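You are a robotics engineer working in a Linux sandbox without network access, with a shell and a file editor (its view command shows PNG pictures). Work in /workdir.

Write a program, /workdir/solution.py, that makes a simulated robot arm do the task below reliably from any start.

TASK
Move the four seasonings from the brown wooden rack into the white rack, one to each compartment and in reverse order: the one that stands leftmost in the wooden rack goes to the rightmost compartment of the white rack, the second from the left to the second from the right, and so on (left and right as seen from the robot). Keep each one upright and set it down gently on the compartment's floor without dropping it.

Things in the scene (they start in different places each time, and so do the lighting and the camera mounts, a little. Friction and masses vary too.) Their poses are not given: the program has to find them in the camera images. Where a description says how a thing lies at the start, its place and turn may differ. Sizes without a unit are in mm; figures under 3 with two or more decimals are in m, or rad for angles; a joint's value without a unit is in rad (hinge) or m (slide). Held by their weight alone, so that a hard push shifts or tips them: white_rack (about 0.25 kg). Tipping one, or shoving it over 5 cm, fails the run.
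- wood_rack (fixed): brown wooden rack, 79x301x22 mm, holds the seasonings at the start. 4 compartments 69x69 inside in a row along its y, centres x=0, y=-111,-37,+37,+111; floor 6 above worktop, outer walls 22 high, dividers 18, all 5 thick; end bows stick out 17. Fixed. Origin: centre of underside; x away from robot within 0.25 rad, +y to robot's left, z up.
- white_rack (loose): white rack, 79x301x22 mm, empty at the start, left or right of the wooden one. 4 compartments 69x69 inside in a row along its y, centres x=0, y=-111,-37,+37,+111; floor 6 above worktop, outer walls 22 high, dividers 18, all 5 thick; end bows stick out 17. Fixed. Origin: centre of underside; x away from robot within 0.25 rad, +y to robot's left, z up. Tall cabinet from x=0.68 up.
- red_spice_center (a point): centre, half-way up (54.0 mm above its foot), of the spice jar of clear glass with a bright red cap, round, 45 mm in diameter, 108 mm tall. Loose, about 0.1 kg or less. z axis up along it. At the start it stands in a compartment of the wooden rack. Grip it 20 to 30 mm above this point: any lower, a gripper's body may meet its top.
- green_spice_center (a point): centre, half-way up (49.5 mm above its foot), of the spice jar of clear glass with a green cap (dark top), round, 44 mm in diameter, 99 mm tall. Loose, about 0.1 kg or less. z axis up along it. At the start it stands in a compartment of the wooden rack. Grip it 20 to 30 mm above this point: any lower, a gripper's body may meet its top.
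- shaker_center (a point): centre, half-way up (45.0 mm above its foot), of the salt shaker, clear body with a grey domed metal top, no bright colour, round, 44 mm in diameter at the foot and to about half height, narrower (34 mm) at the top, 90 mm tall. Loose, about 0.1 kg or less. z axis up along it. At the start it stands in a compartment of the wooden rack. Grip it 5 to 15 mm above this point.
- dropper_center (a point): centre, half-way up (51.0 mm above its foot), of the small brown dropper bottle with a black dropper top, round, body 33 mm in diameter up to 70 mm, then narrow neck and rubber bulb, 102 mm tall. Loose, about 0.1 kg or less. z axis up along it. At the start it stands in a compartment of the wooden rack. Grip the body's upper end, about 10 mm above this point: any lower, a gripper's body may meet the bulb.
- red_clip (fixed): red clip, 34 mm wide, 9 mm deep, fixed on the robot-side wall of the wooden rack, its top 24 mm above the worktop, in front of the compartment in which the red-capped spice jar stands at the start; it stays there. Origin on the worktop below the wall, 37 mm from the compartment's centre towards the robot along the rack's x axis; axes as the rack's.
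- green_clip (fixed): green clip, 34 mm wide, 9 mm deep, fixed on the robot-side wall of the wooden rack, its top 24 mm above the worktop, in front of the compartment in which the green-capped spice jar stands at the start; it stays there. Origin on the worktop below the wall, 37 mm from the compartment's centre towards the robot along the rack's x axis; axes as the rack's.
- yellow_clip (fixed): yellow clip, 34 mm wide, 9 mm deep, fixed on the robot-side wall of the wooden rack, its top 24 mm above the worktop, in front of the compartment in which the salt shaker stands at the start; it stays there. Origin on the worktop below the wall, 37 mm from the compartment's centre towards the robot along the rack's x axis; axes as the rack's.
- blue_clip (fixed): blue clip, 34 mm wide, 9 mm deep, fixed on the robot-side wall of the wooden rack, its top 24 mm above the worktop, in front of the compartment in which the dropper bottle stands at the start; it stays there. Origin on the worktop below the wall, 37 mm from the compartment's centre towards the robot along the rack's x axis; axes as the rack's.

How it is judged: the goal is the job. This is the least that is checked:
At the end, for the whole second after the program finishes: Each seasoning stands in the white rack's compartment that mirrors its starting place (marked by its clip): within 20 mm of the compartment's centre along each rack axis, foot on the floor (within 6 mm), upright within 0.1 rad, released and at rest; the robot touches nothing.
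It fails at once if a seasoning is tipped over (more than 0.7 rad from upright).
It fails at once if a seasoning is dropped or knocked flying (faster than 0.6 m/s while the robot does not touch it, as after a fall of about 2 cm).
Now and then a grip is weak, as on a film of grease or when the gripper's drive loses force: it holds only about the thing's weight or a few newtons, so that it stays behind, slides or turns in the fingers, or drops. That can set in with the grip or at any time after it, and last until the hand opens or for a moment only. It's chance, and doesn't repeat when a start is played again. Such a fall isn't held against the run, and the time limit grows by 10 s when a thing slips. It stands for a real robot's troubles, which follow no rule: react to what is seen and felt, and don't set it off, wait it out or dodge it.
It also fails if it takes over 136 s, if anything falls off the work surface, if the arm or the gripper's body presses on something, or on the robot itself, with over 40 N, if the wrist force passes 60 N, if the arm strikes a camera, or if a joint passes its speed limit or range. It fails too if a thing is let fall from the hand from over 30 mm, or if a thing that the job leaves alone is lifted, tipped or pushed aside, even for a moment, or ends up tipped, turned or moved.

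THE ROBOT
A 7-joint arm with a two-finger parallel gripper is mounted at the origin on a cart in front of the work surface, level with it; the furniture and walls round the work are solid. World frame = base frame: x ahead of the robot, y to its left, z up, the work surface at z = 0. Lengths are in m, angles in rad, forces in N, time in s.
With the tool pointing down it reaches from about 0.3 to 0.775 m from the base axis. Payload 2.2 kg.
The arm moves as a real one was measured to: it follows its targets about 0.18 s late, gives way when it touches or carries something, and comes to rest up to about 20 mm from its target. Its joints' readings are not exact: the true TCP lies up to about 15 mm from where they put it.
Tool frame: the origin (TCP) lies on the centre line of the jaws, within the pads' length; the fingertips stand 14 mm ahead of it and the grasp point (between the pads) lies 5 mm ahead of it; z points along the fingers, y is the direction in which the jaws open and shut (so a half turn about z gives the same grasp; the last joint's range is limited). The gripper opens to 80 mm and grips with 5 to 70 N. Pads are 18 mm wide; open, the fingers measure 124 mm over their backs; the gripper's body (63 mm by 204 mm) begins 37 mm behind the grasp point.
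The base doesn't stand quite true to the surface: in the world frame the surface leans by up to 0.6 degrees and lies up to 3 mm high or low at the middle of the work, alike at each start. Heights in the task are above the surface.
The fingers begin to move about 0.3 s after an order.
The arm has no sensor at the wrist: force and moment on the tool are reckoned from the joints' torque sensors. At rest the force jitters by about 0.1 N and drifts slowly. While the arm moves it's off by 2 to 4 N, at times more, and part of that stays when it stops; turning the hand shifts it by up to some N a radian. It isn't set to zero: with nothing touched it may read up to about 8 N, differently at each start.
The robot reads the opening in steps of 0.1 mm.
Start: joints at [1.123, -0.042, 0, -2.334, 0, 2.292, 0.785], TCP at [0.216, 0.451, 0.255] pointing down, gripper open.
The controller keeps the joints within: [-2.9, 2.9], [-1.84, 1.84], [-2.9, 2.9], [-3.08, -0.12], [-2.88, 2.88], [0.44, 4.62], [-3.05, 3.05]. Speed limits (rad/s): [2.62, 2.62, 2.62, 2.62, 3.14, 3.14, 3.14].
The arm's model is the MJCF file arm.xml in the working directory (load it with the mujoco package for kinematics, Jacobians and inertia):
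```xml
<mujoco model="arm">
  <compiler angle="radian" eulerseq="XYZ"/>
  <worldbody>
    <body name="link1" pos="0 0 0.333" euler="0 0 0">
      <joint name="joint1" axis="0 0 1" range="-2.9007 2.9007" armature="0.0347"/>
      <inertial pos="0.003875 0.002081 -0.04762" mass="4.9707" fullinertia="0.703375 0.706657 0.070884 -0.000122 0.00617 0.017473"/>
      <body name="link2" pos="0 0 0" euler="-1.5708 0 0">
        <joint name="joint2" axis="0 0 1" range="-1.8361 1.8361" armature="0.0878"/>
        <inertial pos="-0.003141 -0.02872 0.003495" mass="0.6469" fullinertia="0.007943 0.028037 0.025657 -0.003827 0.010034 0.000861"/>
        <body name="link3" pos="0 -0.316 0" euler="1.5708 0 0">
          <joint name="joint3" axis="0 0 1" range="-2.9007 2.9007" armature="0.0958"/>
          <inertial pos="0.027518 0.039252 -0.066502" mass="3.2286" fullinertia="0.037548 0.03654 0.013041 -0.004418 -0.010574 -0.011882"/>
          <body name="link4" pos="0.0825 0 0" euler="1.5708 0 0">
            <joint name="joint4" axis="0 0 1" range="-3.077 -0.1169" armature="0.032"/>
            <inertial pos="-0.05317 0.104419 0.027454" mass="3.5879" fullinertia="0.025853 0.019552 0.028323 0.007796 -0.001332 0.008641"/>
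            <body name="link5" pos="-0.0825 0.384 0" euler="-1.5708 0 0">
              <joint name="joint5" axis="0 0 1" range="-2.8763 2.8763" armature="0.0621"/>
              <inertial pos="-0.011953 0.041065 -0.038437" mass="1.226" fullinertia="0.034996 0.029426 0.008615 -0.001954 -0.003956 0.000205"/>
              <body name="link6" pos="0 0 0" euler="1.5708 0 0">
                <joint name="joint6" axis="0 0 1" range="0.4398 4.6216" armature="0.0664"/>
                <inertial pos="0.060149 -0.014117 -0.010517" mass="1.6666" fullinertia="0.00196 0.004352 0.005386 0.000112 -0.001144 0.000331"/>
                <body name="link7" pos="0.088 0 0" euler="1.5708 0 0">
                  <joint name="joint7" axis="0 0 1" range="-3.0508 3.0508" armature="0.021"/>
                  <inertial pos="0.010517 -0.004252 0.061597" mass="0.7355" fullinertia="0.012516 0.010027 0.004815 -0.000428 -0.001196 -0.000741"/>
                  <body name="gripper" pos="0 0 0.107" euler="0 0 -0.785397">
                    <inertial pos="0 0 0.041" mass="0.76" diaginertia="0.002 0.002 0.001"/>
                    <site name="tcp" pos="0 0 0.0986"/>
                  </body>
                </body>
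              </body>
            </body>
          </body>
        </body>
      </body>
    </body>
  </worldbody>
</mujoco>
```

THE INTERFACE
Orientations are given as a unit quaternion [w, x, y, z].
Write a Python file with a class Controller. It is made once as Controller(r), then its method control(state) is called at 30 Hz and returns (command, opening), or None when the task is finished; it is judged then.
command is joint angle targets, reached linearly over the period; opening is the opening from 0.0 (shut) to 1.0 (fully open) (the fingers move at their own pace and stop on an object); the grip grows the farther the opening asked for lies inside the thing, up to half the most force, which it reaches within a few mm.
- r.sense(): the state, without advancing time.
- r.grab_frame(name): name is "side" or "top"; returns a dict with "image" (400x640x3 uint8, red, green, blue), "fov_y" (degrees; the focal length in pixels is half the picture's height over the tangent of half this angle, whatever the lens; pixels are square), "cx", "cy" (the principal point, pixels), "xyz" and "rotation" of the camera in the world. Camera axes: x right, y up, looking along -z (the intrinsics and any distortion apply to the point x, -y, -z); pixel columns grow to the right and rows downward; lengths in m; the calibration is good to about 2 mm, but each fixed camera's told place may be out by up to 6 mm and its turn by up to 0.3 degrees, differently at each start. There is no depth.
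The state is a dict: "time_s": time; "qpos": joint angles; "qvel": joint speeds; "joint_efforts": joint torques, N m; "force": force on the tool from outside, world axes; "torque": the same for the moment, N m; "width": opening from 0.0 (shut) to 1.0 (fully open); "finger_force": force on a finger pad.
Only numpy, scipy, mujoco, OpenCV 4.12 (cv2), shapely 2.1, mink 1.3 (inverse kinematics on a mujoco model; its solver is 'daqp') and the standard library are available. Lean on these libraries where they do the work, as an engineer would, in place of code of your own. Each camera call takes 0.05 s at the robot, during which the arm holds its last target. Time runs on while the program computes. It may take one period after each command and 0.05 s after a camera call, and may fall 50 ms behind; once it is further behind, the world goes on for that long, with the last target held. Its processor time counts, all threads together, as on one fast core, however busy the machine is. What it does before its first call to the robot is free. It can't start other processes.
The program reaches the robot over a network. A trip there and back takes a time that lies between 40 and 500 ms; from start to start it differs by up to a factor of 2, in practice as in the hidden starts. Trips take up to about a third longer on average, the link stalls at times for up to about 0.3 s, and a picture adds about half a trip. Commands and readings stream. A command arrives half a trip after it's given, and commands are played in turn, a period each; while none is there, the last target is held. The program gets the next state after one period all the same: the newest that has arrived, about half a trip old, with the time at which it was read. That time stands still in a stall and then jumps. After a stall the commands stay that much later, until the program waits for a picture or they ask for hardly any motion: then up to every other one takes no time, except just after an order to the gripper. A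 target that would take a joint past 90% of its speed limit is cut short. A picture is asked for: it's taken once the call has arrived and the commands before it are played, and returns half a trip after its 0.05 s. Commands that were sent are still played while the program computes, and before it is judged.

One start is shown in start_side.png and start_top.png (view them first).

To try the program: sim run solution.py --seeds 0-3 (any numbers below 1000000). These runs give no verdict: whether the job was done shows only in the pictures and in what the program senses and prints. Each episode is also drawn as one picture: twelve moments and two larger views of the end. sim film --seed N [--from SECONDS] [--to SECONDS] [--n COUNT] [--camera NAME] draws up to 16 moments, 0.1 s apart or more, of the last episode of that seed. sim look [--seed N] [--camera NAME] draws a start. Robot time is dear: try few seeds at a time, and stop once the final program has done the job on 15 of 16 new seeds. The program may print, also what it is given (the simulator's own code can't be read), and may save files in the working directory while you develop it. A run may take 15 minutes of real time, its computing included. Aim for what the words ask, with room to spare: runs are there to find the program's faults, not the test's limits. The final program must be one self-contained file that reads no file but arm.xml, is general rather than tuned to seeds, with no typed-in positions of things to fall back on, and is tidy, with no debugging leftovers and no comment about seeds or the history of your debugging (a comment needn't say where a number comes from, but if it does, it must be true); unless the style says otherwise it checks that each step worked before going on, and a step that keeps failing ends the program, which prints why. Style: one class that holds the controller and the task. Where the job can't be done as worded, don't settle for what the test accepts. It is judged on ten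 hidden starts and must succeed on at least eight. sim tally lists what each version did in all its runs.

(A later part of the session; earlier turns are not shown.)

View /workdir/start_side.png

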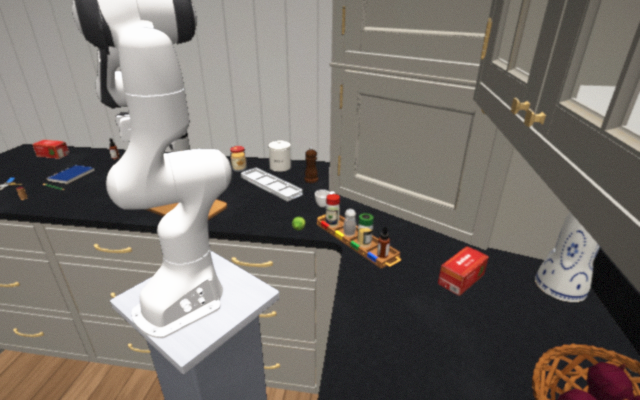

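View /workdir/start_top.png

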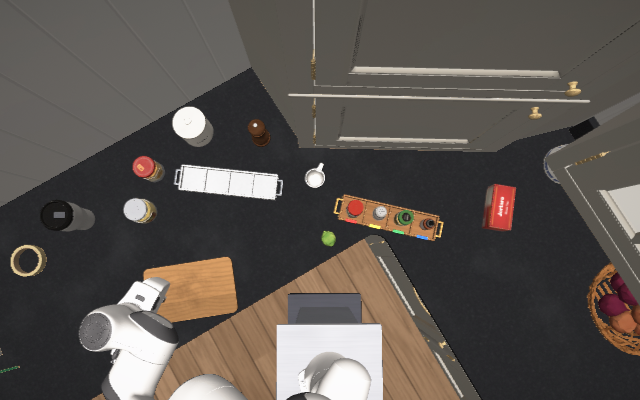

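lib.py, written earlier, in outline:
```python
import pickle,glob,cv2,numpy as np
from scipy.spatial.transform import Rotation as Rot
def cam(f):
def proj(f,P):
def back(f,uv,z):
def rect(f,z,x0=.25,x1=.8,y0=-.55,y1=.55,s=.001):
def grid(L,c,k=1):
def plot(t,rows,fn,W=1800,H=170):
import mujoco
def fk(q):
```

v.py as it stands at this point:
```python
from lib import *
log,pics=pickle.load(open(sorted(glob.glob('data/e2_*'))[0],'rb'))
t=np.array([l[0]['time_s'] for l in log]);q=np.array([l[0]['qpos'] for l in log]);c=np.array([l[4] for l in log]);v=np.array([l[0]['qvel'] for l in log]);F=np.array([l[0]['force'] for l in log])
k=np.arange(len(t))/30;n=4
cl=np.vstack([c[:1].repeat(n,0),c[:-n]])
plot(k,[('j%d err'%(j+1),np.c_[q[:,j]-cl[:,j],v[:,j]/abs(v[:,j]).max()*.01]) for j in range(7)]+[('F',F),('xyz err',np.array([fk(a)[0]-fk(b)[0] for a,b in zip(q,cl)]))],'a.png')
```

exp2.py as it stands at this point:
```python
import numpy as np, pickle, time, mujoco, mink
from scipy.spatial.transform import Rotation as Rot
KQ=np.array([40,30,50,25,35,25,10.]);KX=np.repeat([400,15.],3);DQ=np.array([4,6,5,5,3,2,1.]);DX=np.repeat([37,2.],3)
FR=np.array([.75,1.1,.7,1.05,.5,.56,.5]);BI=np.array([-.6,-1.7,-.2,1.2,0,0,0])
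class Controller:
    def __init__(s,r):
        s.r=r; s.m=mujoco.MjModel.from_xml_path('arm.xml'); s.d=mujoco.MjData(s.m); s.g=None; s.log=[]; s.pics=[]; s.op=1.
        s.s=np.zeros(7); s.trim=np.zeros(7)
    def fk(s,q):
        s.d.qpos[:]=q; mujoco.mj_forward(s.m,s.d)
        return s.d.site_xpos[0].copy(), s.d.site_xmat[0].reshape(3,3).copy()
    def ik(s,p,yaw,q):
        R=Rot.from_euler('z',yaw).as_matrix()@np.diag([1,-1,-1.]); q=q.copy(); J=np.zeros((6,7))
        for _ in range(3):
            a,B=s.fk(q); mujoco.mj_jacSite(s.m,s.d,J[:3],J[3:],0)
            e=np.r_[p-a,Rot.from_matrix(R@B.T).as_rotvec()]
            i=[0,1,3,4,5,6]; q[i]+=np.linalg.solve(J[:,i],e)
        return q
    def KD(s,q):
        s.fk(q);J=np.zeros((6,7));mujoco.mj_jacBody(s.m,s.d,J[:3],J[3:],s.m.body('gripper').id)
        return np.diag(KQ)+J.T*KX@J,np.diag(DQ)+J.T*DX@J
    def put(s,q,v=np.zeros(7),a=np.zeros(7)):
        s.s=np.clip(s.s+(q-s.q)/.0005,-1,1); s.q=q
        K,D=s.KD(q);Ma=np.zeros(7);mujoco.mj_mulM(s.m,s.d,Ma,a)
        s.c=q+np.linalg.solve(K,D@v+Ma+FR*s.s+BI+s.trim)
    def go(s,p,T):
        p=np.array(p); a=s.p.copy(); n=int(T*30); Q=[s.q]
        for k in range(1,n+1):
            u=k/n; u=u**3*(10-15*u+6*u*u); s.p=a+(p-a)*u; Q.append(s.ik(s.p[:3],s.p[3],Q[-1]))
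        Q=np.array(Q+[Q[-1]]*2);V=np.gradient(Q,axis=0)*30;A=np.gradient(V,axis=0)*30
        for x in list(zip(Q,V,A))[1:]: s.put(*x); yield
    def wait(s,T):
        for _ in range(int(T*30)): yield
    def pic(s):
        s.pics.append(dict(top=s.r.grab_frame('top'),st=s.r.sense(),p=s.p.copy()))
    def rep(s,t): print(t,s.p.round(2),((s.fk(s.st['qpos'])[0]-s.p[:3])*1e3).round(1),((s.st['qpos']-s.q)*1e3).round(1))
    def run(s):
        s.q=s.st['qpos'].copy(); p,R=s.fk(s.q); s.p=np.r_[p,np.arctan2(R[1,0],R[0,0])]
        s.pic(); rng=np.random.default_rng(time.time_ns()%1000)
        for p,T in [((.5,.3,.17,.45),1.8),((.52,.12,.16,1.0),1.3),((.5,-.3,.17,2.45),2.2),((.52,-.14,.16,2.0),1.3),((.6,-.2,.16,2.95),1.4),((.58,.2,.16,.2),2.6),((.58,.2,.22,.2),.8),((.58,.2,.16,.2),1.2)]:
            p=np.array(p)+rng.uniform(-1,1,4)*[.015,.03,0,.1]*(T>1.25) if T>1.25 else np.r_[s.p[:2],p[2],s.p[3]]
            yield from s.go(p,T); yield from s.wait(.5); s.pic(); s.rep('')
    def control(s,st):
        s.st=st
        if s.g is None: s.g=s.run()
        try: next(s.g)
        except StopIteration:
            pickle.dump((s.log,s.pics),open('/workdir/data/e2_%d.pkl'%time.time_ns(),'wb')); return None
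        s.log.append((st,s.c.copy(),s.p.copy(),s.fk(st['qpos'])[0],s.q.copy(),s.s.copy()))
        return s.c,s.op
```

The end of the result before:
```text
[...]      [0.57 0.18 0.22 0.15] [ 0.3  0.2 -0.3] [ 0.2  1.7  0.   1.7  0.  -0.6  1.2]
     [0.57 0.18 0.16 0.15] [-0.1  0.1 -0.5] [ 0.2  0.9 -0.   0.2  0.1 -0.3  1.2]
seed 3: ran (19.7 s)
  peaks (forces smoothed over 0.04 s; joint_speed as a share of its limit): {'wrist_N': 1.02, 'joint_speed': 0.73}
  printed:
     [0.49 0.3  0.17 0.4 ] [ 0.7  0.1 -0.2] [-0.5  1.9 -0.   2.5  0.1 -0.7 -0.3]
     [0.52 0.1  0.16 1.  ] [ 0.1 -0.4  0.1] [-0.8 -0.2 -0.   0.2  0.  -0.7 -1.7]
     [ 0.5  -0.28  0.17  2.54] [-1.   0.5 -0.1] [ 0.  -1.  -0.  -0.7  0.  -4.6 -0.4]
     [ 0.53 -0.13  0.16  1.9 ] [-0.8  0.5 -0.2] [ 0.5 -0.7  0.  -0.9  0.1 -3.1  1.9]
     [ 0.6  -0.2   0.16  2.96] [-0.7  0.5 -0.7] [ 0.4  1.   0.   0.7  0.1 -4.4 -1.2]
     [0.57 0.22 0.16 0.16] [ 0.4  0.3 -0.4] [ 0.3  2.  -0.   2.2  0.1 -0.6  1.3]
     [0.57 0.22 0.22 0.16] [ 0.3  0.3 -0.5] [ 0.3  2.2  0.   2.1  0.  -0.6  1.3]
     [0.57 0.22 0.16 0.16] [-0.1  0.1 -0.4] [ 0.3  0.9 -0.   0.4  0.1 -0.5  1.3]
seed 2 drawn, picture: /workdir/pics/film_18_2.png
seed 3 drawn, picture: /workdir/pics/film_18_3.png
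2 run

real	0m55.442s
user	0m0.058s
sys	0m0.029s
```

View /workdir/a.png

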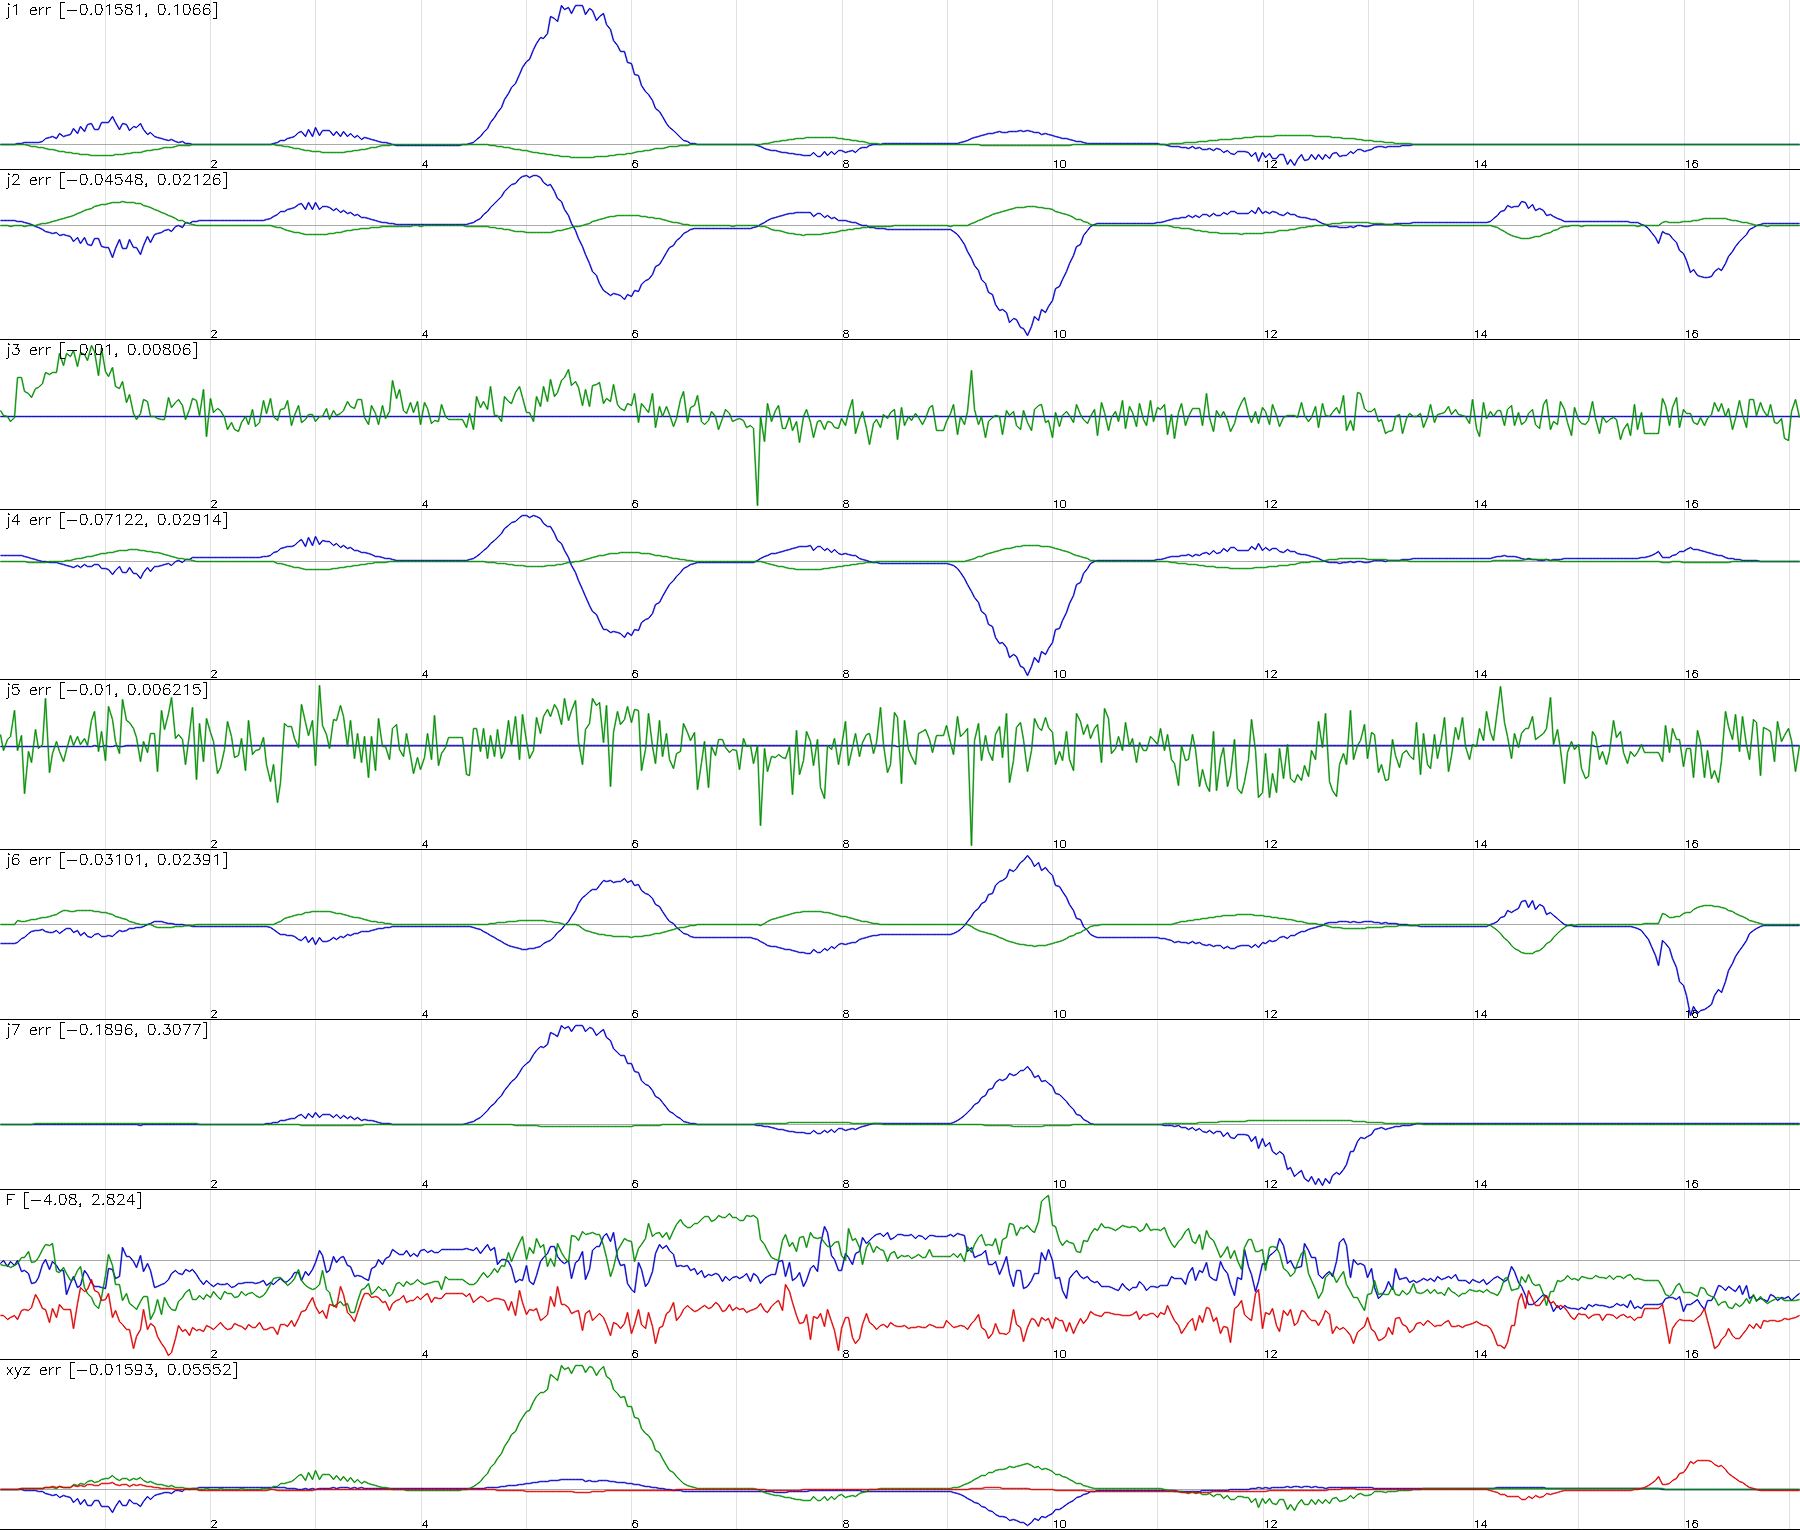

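```bash
cd /workdir; sim run exp2.py --seeds 4-7 | grep -E "seed|peaks"; cat > v.py <<'E'
from lib import *
A=[]
for fn in sorted(glob.glob('data/e2_*'))[:4]:
  log,pics=pickle.load(open(fn,'rb'))
  for P in pics[:7]:
    p,R=fk(P['st']['qpos']); f=P['top']
    s=np.arange(-45,45)*.001
    X,Y=np.meshgrid(s,s+.06)
    uv=proj(f,p+np.dstack([X,Y,X*0-.13])@R.T).astype('f4')
    A.append(cv2.remap(f['image'],uv[...,0],uv[...,1],cv2.INTER_CUBIC))
cv2.imwrite('a.png',grid(A,7,2.8))
E
python v.py
```

View /workdir/a.png

```text
seed 4: ran (19.95 s)
  peaks (forces smoothed over 0.04 s; joint_speed as a share of its limit): {'wrist_N': 1.45, 'joint_speed': 0.72}
seed 5: ran (19.86 s)
  peaks (forces smoothed over 0.04 s; joint_speed as a share of its limit): {'wrist_N': 1.56, 'joint_speed': 0.72}
seed 6: ran (19.77 s)
  peaks (forces smoothed over 0.04 s; joint_speed as a share of its limit): {'wrist_N': 2.58, 'joint_speed': 0.72}
seed 7: ran (20.17 s)
  peaks (forces smoothed over 0.04 s; joint_speed as a share of its limit): {'wrist_N': 2.15, 'joint_speed': 0.72}
seed 4 drawn, picture: /workdir/pics/film_22_4.png
seed 5 drawn, picture: /workdir/pics/film_22_5.png
seed 6 drawn, picture: /workdir/pics/film_22_6.png
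seed 7 drawn, picture: /workdir/pics/film_22_7.png
```

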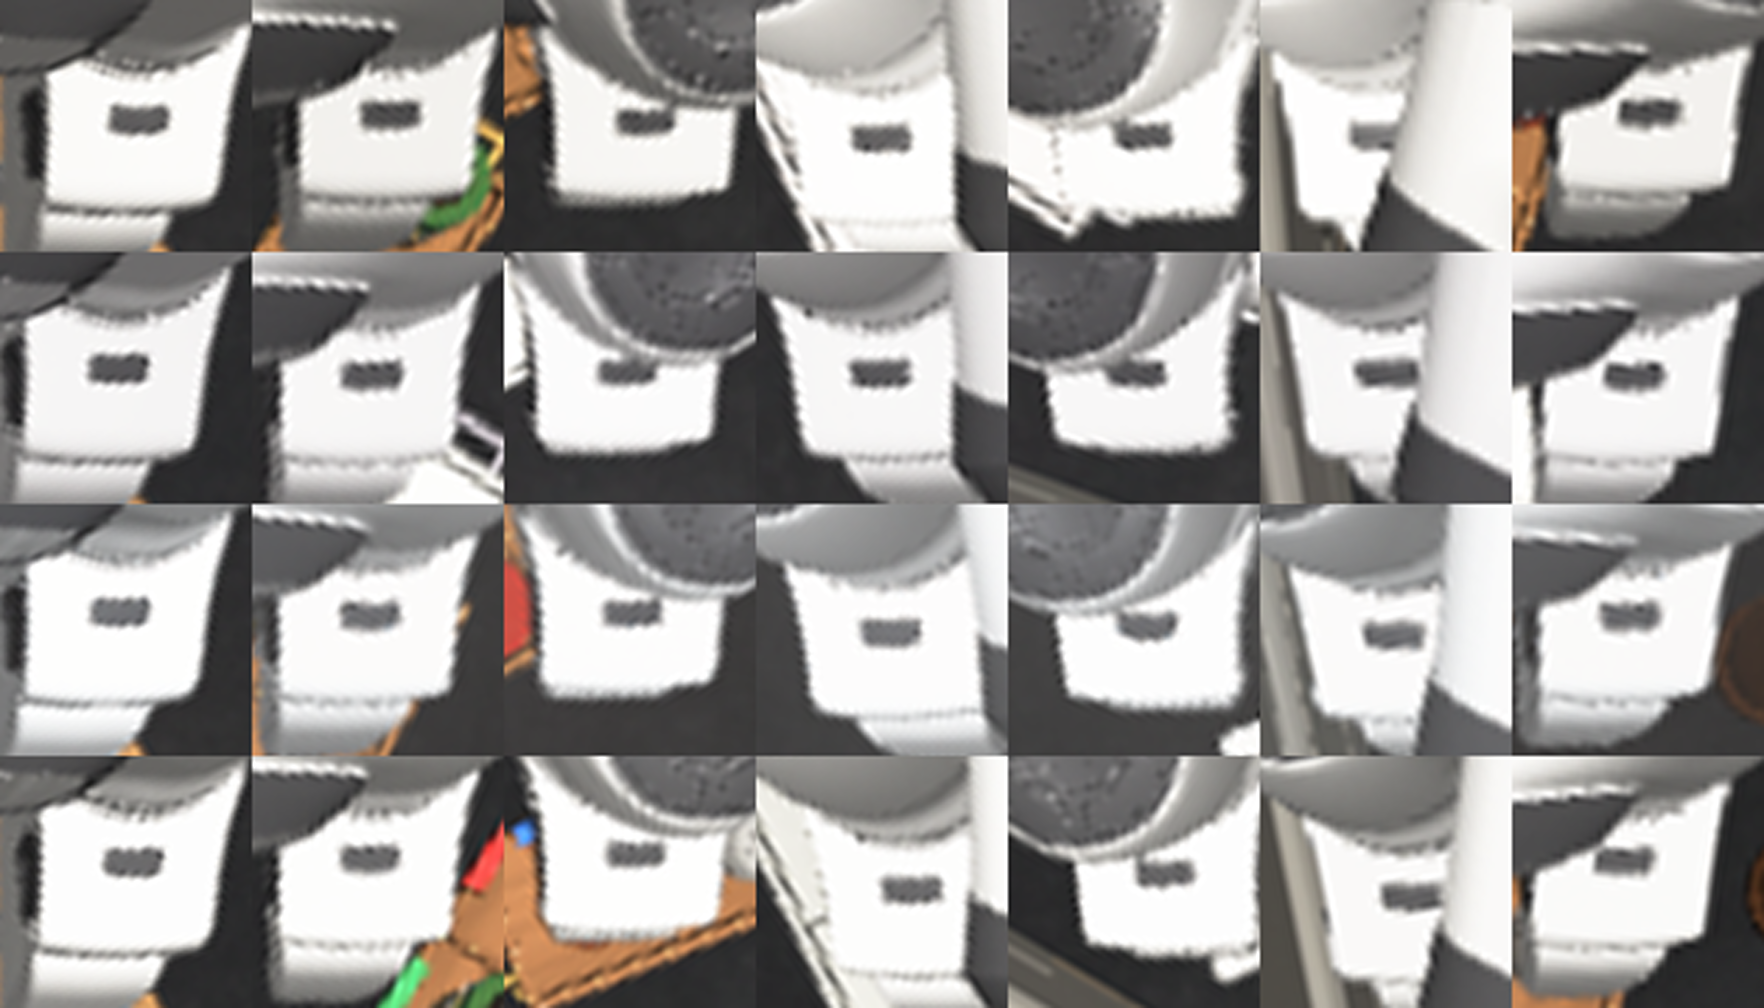

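```bash
cd /workdir; cat > ba.py <<'E'
from lib import *
from scipy.optimize import least_squares
from scipy.ndimage import map_coordinates
def frames(q):
    dd.qpos[:]=q;mujoco.mj_kinematics(m,dd);b=dd.body('link6')
    return (b.xpos.copy(),b.xmat.reshape(3,3).copy()),(dd.site_xpos[0].copy(),dd.site_xmat[0].reshape(3,3).copy())
def patch(f,o,a,b,n):
    s=np.arange(-n,n+1)*.001;X,Y=np.meshgrid(s,s)
    uv=proj(f,o+X[...,None]*a+Y[...,None]*b).astype('f4')
    return cv2.remap(f['image'],uv[...,0],uv[...,1],cv2.INTER_LINEAR).astype('f4').mean(2)
CAP=np.array([.088,.074,0]);TILT=.27;RAD=32.5
def cap(f,q,dbg=None):
    (p,R),_=frames(q);o=p+R@CAP;a=R@[np.cos(TILT),-np.sin(TILT),0];b=R[:,2]
    g=patch(f,o,a,b,65);s=np.arange(-38,39);r=np.hypot(*np.meshgrid(s,s))
    T=(r>RAD).astype('f4');M=((r<RAD+3)&(r>RAD-10)).astype('f4')
    sc=cv2.matchTemplate(np.minimum(g,170),T,cv2.TM_CCOEFF_NORMED,mask=M);_,best,_,c=cv2.minMaxLoc(sc);c=np.array(c)+38.
    an=np.linspace(0,2*np.pi,60,endpoint=False);U=np.c_[np.cos(an),np.sin(an)];rr=np.arange(RAD-5,RAD+5,.25)
    P=c+U[:,None]*rr[:,None];v=map_coordinates(g,[P[...,1],P[...,0]],order=1)
    lo=np.median(v[:,:4]);hi=v.max(1);ok=hi>lo+35
    k=np.argmax(v>((lo+hi)/2)[:,None],1);e=rr[k]
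    A=np.c_[U,np.ones(60),np.cos(2*an),np.sin(2*an)]
    x=least_squares(lambda x:(A@x-e)[ok],[0,0,RAD,0,0],loss='soft_l1',f_scale=.5).x
    c=(c+x[:2]-65)*.001
    return proj(f,o+c[0]*a+c[1]*b),best,x[2:],ok.sum()
SL=np.array([0,.057,-.13])
def slot(f,q):
    _,(p,R)=frames(q);o=p+R@SL;g=patch(f,o,R[:,0],R[:,1],32)
    T=np.ones((21,33),'f4');T[5:16,6:27]=0
    _,best,_,c=cv2.minMaxLoc(cv2.matchTemplate(g,T,cv2.TM_CCOEFF_NORMED))
    w=g[c[1]:c[1]+21,c[0]:c[0]+33];bd=np.r_[w[0],w[-1],w[:,0],w[:,-1]];wh=np.median(bd)
    M=cv2.moments(np.clip(wh-15-w,0,None));c=(np.array(c)+[M['m10']/M['m00'],M['m01']/M['m00']]-32)*.001
    return proj(f,o+R[:,:2]@c),best,bd.min()/wh
if __name__=='__main__':
  O=[];fs=sorted(glob.glob('data/e[12]_*'));S=[]
  for i,fn in enumerate(fs):
    log,pics=pickle.load(open(fn,'rb'))
    for P in pics:
        f=P['top'];q=P['st']['qpos'];c=cap(f,q);s=slot(f,q)
        if i in(0,3):print(i,P['p'].round(2),np.round(c[1],2),c[2].round(1),c[3],'slot',np.round(s[1:],2))
        S.append(c[2]);O.append((i,0,f,q,c[0]))
        if s[1]>.8 and s[2]>.85:O.append((i,1,f,q,s[0]))
  print(np.mean(S,0),np.std(S,0),len(O))
  n=len(fs);sig=np.r_[[.004]*7,[.003]*3,[.0025]*3]
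  def res(x):
    r=[]
    for i,k,f,q,uv in O:
        y=x[6+13*i:19+13*i];p,R=frames(q+y[:7])[k]
        g=dict(f);g['xyz']=f['xyz']+y[7:10];g['rotation']=(Rot.from_rotvec(y[10:])*Rot.from_quat(f['rotation'],scalar_first=True)).as_quat(scalar_first=True)
        r.append((proj(g,p+R@x[3*k:3*k+3])-uv)/.15)
    return np.r_[np.ravel(r),x[6:]/np.tile(sig,n)]
  s=least_squares(res,np.r_[CAP,SL,np.zeros(13*n)],x_scale=.001);C=np.linalg.inv(s.jac.T@s.jac)
  print(s.x[:6]*1e3,np.sqrt(np.diag(C))[:6]*1e3);print((s.x[6:].reshape(n,13)*1e3).round(1))
  r=s.fun[:2*len(O)].reshape(-1,2)*.15;k=np.array([o[1] for o in O]);print(r[k==0].std(0),r[k==1].std(0),abs(r).max())
  print(np.c_[k,r][[o[0] in(0,3) for o in O]].round(2).T)
E
python ba.py
```

```text
0 [0.22 0.45 0.25 1.12] 0.6 [34.6  0.5 -0.3] 45 slot [0.93 1.  ]
0 [0.45 0.3  0.2  0.  ] 0.71 [34.3  0.7 -0.1] 49 slot [0.43 0.3 ]
0 [0.52 0.3  0.16 1.57] 0.7 [34.2  0.6 -0.2] 47 slot [0.76 0.47]
0 [0.52 0.1  0.16 1.57] 0.77 [34.3  0.9 -0. ] 59 slot [0.4  0.73]
0 [ 0.52 -0.1   0.16  1.57] 0.76 [34.3  1.  -0.2] 58 slot [0.41 0.74]
0 [ 0.52 -0.35  0.16  1.57] 0.73 [34.   0.8 -0.3] 49 slot [0.66 0.46]
0 [ 0.58 -0.35  0.16  0.  ] 0.69 [33.7  0.7 -0.4] 44 slot [0.38 0.89]
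0 [ 0.58 -0.1   0.16  0.  ] 0.76 [34.2  0.9 -0.3] 60 slot [0.62 0.33]
0 [0.58 0.15 0.16 0.  ] 0.73 [34.2  0.8 -0. ] 57 slot [0.63 0.3 ]
0 [0.58 0.35 0.16 0.  ] 0.69 [34.3  0.6 -0.3] 46 slot [0.43 0.3 ]
Traceback (most recent call last):
  File "/workdir/ba.py", line 38, in <module>
    f=P['top'];q=P['st']['qpos'];c=cap(f,q);s=slot(f,q)
                                              ~~~~^^^^^
  File "/workdir/ba.py", line 31, in slot
    M=cv2.moments(np.clip(wh-15-w,0,None));c=(np.array(c)+[M['m10']/M['m00'],M['m01']/M['m00']]-32)*.001
                                                           ~~~~~~~~^~~~~~~~~
ZeroDivisionError: float division by zero
```

```bash
cd /workdir; sed -i 's/RAD=32.5/RAD=34.2/; s/np.clip(wh-15-w,0,None)/np.clip(wh-15-w,1e-3,None)/; s/a=R@\[np.cos(TILT),-np.sin(TILT),0\];b=R\[:,2\]/a=R@[np.cos(TILT),-np.sin(TILT),0]*1.025;b=R[:,2]*.975/; s/TILT=.27/TILT=.33/' ba.py; python ba.py
```

```text
0 [0.22 0.45 0.25 1.12] 0.67 [35.3  0.4 -0.8] 41 slot [0.93 1.  ]
0 [0.45 0.3  0.2  0.  ] 0.79 [35.   0.4 -0.5] 51 slot [0.43 0.3 ]
0 [0.52 0.3  0.16 1.57] 0.78 [34.9  0.4 -0.4] 49 slot [0.76 0.47]
0 [0.52 0.1  0.16 1.57] 0.88 [34.9  0.7 -0.1] 60 slot [0.4  0.73]
0 [ 0.52 -0.1   0.16  1.57] 0.87 [34.8  0.7 -0.2] 58 slot [0.41 0.74]
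0 [ 0.52 -0.35  0.16  1.57] 0.78 [34.6  0.7  0.1] 49 slot [0.66 0.46]
0 [ 0.58 -0.35  0.16  0.  ] 0.72 [34.5  0.7 -0.2] 44 slot [0.38 0.89]
0 [ 0.58 -0.1   0.16  0.  ] 0.85 [34.8  0.7 -0.3] 60 slot [0.62 0.33]
0 [0.58 0.15 0.16 0.  ] 0.81 [34.8  0.5 -0.2] 56 slot [0.63 0.3 ]
0 [0.58 0.35 0.16 0.  ] 0.74 [35.1  0.6 -0.7] 46 slot [0.43 0.3 ]
0 [ 0.45 -0.35  0.16  0.  ] 0.86 [34.8  0.8  0.1] 60 slot [0.4  0.87]
3 [0.22 0.45 0.25 1.12] 0.64 [35.2  0.4 -0.8] 42 slot [0.93 1.  ]
3 [0.49 0.3  0.17 0.4 ] 0.7 [34.8  0.3 -0.2] 48 slot [0.91 0.88]
3 [0.52 0.1  0.16 1.  ] 0.77 [35.1  0.4 -0.3] 58 slot [0.7  0.38]
3 [ 0.5  -0.28  0.17  2.54] 0.69 [34.9  0.4 -0. ] 51 slot [0.91 1.  ]
3 [ 0.53 -0.13  0.16  1.9 ] 0.76 [34.9  0.6 -0.3] 56 slot [0.72 0.32]
3 [ 0.6  -0.2   0.16  2.96] 0.72 [35.   0.4 -0.1] 50 slot [0.85 0.73]
3 [0.57 0.22 0.16 0.16] 0.7 [34.9  0.2 -0.3] 49 slot [0.77 0.26]
3 [0.57 0.22 0.22 0.16] 0.7 [34.8  0.1 -0.4] 48 slot [0.78 0.25]
3 [0.57 0.22 0.16 0.16] 0.72 [34.8  0.3 -0.3] 52 slot [0.77 0.25]
[34.898  0.47  -0.28 ] [0.26  0.162 0.275] 94
[  90.886   65.063    2.025    0.373   58.682 -130.435] [0.403 1.469 0.188 0.169 0.24  1.617]
[[ 0.2  4.   5.8  0.8  0.4 -0.1  0.   2.5 -1.5  2.4 -4.4 -2.3  0.3]
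 [-2.   5.   4.9  2.2  0.9 -0.9  0.2 -2.8 -0.2 -1.1 -1.5 -0.5  0.8]
 [ 0.8  4.5  3.5  2.   0.7 -2.5 -0.6 -2.4  1.2 -2.8 -2.4  0.2 -0.6]
 [ 1.5  4.2  4.4  1.5 -1.  -0.5  0.2 -1.1  1.7 -2.   2.4 -2.  -1.1]
 [ 3.4  2.   4.4 -1.  -1.1  0.4  0.5  0.9  0.3 -0.4  1.3 -1.4 -1.4]
 [-0.8  4.3  3.5 -0.8 -0.   1.1 -1.7  2.3 -3.   3.7 -2.3 -2.4  1.2]
 [-0.7  3.8  3.1 -1.7  0.2  1.1  0.1 -0.  -0.9  1.2 -1.  -1.1  0.5]
 [ 3.3  0.4  4.6 -1.5 -0.7  1.4  1.3  2.5  1.5  1.1  0.4 -0.5 -1.7]]
[0.077 0.064] [0.045 0.034] 0.22092418021981075
[[ 0.    1.    0.    0.    0.    0.    0.    0.    0.    0.    0.    0.    0.    1.    0.    1.    0.    0.    1.    0.    0.    0.    0.    0.  ]
 [-0.    0.02  0.04 -0.07  0.03  0.01  0.01  0.1   0.02 -0.04 -0.09 -0.02  0.07  0.05 -0.16 -0.02  0.09  0.11 -0.04  0.02 -0.07 -0.08  0.1  -0.11]
 [-0.1  -0.05 -0.02  0.02  0.11  0.04 -0.07 -0.05  0.09 -0.02  0.07 -0.04 -0.01 -0.   -0.08 -0.06  0.04 -0.07 -0.02  0.06  0.15 -0.01  0.02 -0.03]]
```

```bash
cd /workdir; cat >> ba.py <<'E'
  for sd in (.0001,.001,.002):
    sig=np.r_[[sd]*7,[.003]*3,[.0025]*3]
    def res2(x):
        y=x[7:].copy();y[6:].reshape(n,13)[:,:7]+=x[:7]
        r=res(y)[:2*len(O)]*2
        return np.r_[r,x[13:]/np.tile(sig,n),x[:7]/.008]
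    s=least_squares(res2,np.r_[np.zeros(7),CAP,SL,np.zeros(13*n)],x_scale=.001);C=np.linalg.inv(s.jac.T@s.jac)
    print(sd,s.cost,s.fun[:2*len(O)].std()*.075,'\n',s.x[:13]*1e3,'\n',np.sqrt(np.diag(C))[:13]*1e3)
    if sd<.0002:print((s.x[13:].reshape(n,13)*1e3).round(1)[:,7:])
E
python ba.py | tail -18
```

```text
 [-0.1  -0.05 -0.02  0.02  0.11  0.04 -0.07 -0.05  0.09 -0.02  0.07 -0.04 -0.01 -0.   -0.08 -0.06  0.04 -0.07 -0.02  0.06  0.15 -0.01  0.02 -0.03]]
0.0001 81.83525585869376 0.05928639393805581 
 [  -0.808    7.5      6.802    1.254    8.003   -8.367   -0.      89.255   68.365    1.269    0.857   58.342 -132.949] 
 [0.989 0.95  0.684 1.078 7.154 7.239 8.    0.956 1.494 0.674 0.597 0.128 1.658]
[[ 3.5 -1.3  2.3 -4.8 -0.7 -0.1]
 [-3.6  0.8 -1.8 -1.4 -0.5  3.4]
 [-2.6  1.7 -3.3 -2.4  0.7  0.4]
 [-0.8  0.4 -2.4  3.4 -1.1 -1.7]
 [ 3.2 -1.8  0.1  2.4  1.1 -3.9]
 [ 3.1 -2.9  5.  -1.4 -1.3  3.9]
 [ 1.1 -0.9  3.  -0.   0.2  3.4]
 [ 6.4  0.   1.4  1.   3.5 -4.3]]
0.001 76.50168799625266 0.056623180204701154 
 [  -0.783    7.415    6.768    1.246    7.675   -8.065    0.      89.299   68.211    1.307    0.828   58.358 -132.819] 
 [1.057 1.023 0.785 1.144 7.192 7.267 8.    0.962 1.506 0.679 0.6   0.131 1.671]
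0.002 70.54755798974385 0.05444647037517026 
 [  -0.726    7.316    6.697    1.286    7.481   -7.695   -0.      89.318   68.051    1.339    0.807   58.354 -132.579] 
 [1.223 1.198 1.003 1.302 7.229 7.29  8.    0.968 1.52  0.684 0.603 0.133 1.688]
```

```bash
cd /workdir; python - <<'E'
s=open('exp2.py').read()
a=s.index("        s.pic(); rng");b=s.index("    def control")
s=s[:a]+'''        yield from s.go((.33,0,.2,1.57),2.5); yield from s.wait(.5); s.pic(); s.op=0
        yield from s.wait(2); s.op=1
        yield from s.go((.5,0,.2,1.57),1.5)
        for j in (4,2):
          for sg in (1,-1,-1,1):
            for k in range(30):
                q=s.q.copy();q[j]+=sg*.002;v=np.zeros(7);v[j]=sg*.06;s.put(q,v);yield
            s.put(s.q);yield from s.wait(.6)
            print(j,sg,(s.KD(s.q)[0]@(s.c-s.st['qpos'])).round(2),((s.st['qpos']-s.q)*1e3).round(1))
        print([(round(l[0]['time_s'],2),round(l[0]['width']*80,1)) for l in s.log[88:200:4]])
'''+s[b:].replace('e2_','e3_')
open('exp3.py','w').write(s)
E
sim run exp3.py --seeds 8; cat > plan_test.py <<'E'
import numpy as np, itertools
rng=np.random.default_rng(0)
P={'r':[(22.5,108)],'g':[(22,99)],'s':[(22,50),(19,70),(17,90)],'d':[(16.5,70),(12,86),(7,102)]};G={'r':82,'g':78,'s':58,'d':69}
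Y=np.radians(np.arange(0,180,3.))
def box(a,b,a0,a1,b1): return np.hypot(np.maximum(np.maximum(a0-a,a-a1),0),np.maximum(b-b1,0))
def clear(n,p,oth):
    d=2*P[n][0][0];best=-99
    ext=np.maximum(np.maximum(102*abs(np.sin(Y))+22*abs(np.cos(Y)),88*abs(np.sin(Y))+31.5*abs(np.cos(Y))),46)
    for gap in (4,6,9,12):
        c=np.minimum(680-p[0]-ext,gap)
        for o,q in oth:
            v=q-p;a=abs(v[0]*np.sin(Y)-v[1]*np.cos(Y));b=abs(v[0]*np.cos(Y)+v[1]*np.sin(Y))
            for r,h in P[o]:
                u=h-G[n];t=np.interp(u,[-9,30],[10,22])
                c=np.minimum(c,np.maximum(box(a,b,0,d/2+gap+t,10.5)-r,-9-u))
                c=np.minimum(c,np.maximum(box(a,b,0,102,31.5)-r,37-u))
        best=max(best,c.max())
    return best
R=[]
for it in range(400):
    def rack(y):
        while 1:
            x=rng.uniform(460,620);a=rng.uniform(-.25,.25)
            if x+150*abs(np.sin(a))+40<675: return [np.array([x-s*np.sin(a),y+s*np.cos(a)]) for s in(-111,-37,37,111)]
    A,B=rack(250),rack(-250);N=list(rng.permutation(list('rgsd')))
    S={n:A[i]+rng.uniform(-3,3,2) for i,n in enumerate(N)};T={n:B[3-i] for i,n in enumerate(N)}
    from functools import cache
    @cache
    def f(n,done): return min(clear(n,S[n],[(o,S[o]) for o in N if o!=n and o not in done]),clear(n,T[n],[(o,T[o]) for o in done]))
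    R.append(max(min(f(n,frozenset(o[:i])) for i,n in enumerate(o)) for o in itertools.permutations(N)))
print([(t,np.mean(np.array(R)<t)) for t in (-8,-4,0,2,3.9,5.9)])
E
python plan_test.py; python - <<'E'
from lib import *
log,pics=pickle.load(open(sorted(glob.glob('data/e3_*'))[0],'rb'));cv2.imwrite('a.png',grid([pics[0]['top']['image']],1,2))
E
```

View /workdir/a.png

```text
seed 8: ran (20.91 s)
  peaks (forces smoothed over 0.04 s; joint_speed as a share of its limit): {'wrist_N': 0.7, 'joint_speed': 0.41}
  printed:
    4 1 [-1.   -0.44  0.1   2.21  0.64 -0.52 -0.43] [-2.  -1.8 -0.7 -0.4 -3.2 -2.  -1. ]
    4 -1 [-0.92 -0.44  0.18  2.21 -0.88 -0.51 -0.49] [-2.  -1.8 -0.7 -0.3  8.  -2.  -3.8]
    4 -1 [-0.92 -0.44  0.18  2.21 -0.88 -0.5  -0.48] [-2.  -1.8 -0.7 -0.3  8.  -2.  -4.1]
    4 1 [-1.04 -0.43  0.07  2.2   0.64 -0.51 -0.36] [-2.  -1.8 -0.7 -0.3 -2.4 -2.  -4. ]
    2 1 [-1.31 -0.43  0.2   2.2   0.67 -0.51 -0.32] [-3.8 -1.8  3.9 -0.3 -2.5 -2.  -4. ]
    2 -1 [-0.71 -0.43 -0.36  2.2   0.62 -0.51 -0.4 ] [-3.9 -1.8 -1.1 -0.3 -2.5 -2.  -4.1]
    2 -1 [-0.72 -0.44 -0.37  2.2   0.61 -0.51 -0.39] [-3.9 -1.8 -1.  -0.3 -2.5 -2.  -4. ]
    2 1 [-1.32 -0.43  0.09  2.2   0.67 -0.51 -0.31] [-4.5 -1.8  5.1 -0.3 -2.5 -2.  -4.1]
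    [(2.92, 80.0), (3.03, 80.0), (3.31, 80.0), (3.44, 80.0), (3.57, 78.9), (3.7, 67.6), (3.84, 53.6), (3.97, 41.3), (4.11, 27.2), (4.24, 14.0), (4.38, 1.6), (4.51, 0.4), (4.64, 0.4), (4.78, 0.4), (4.9, 0.4), (5.04, 0.4), (5.17, 0.4), (5.31, 0.4), (5.44, 0.4), (5.58, 1.6), (5.72, 13.6), (5.84, 25.9), (5.97, 38.4), (6.11, 52.4), (6.24, 65.7), (6.38, 77.9), (6.51, 79.8), (6.64, 80.0)]
seed 8 drawn, picture: /workdir/pics/film_23_8.png
1 run
[(-8, np.float64(0.0)), (-4, np.float64(0.0)), (0, np.float64(0.0175)), (2, np.float64(0.03)), (3.9, np.float64(0.04)), (5.9, np.float64(0.07))]
```

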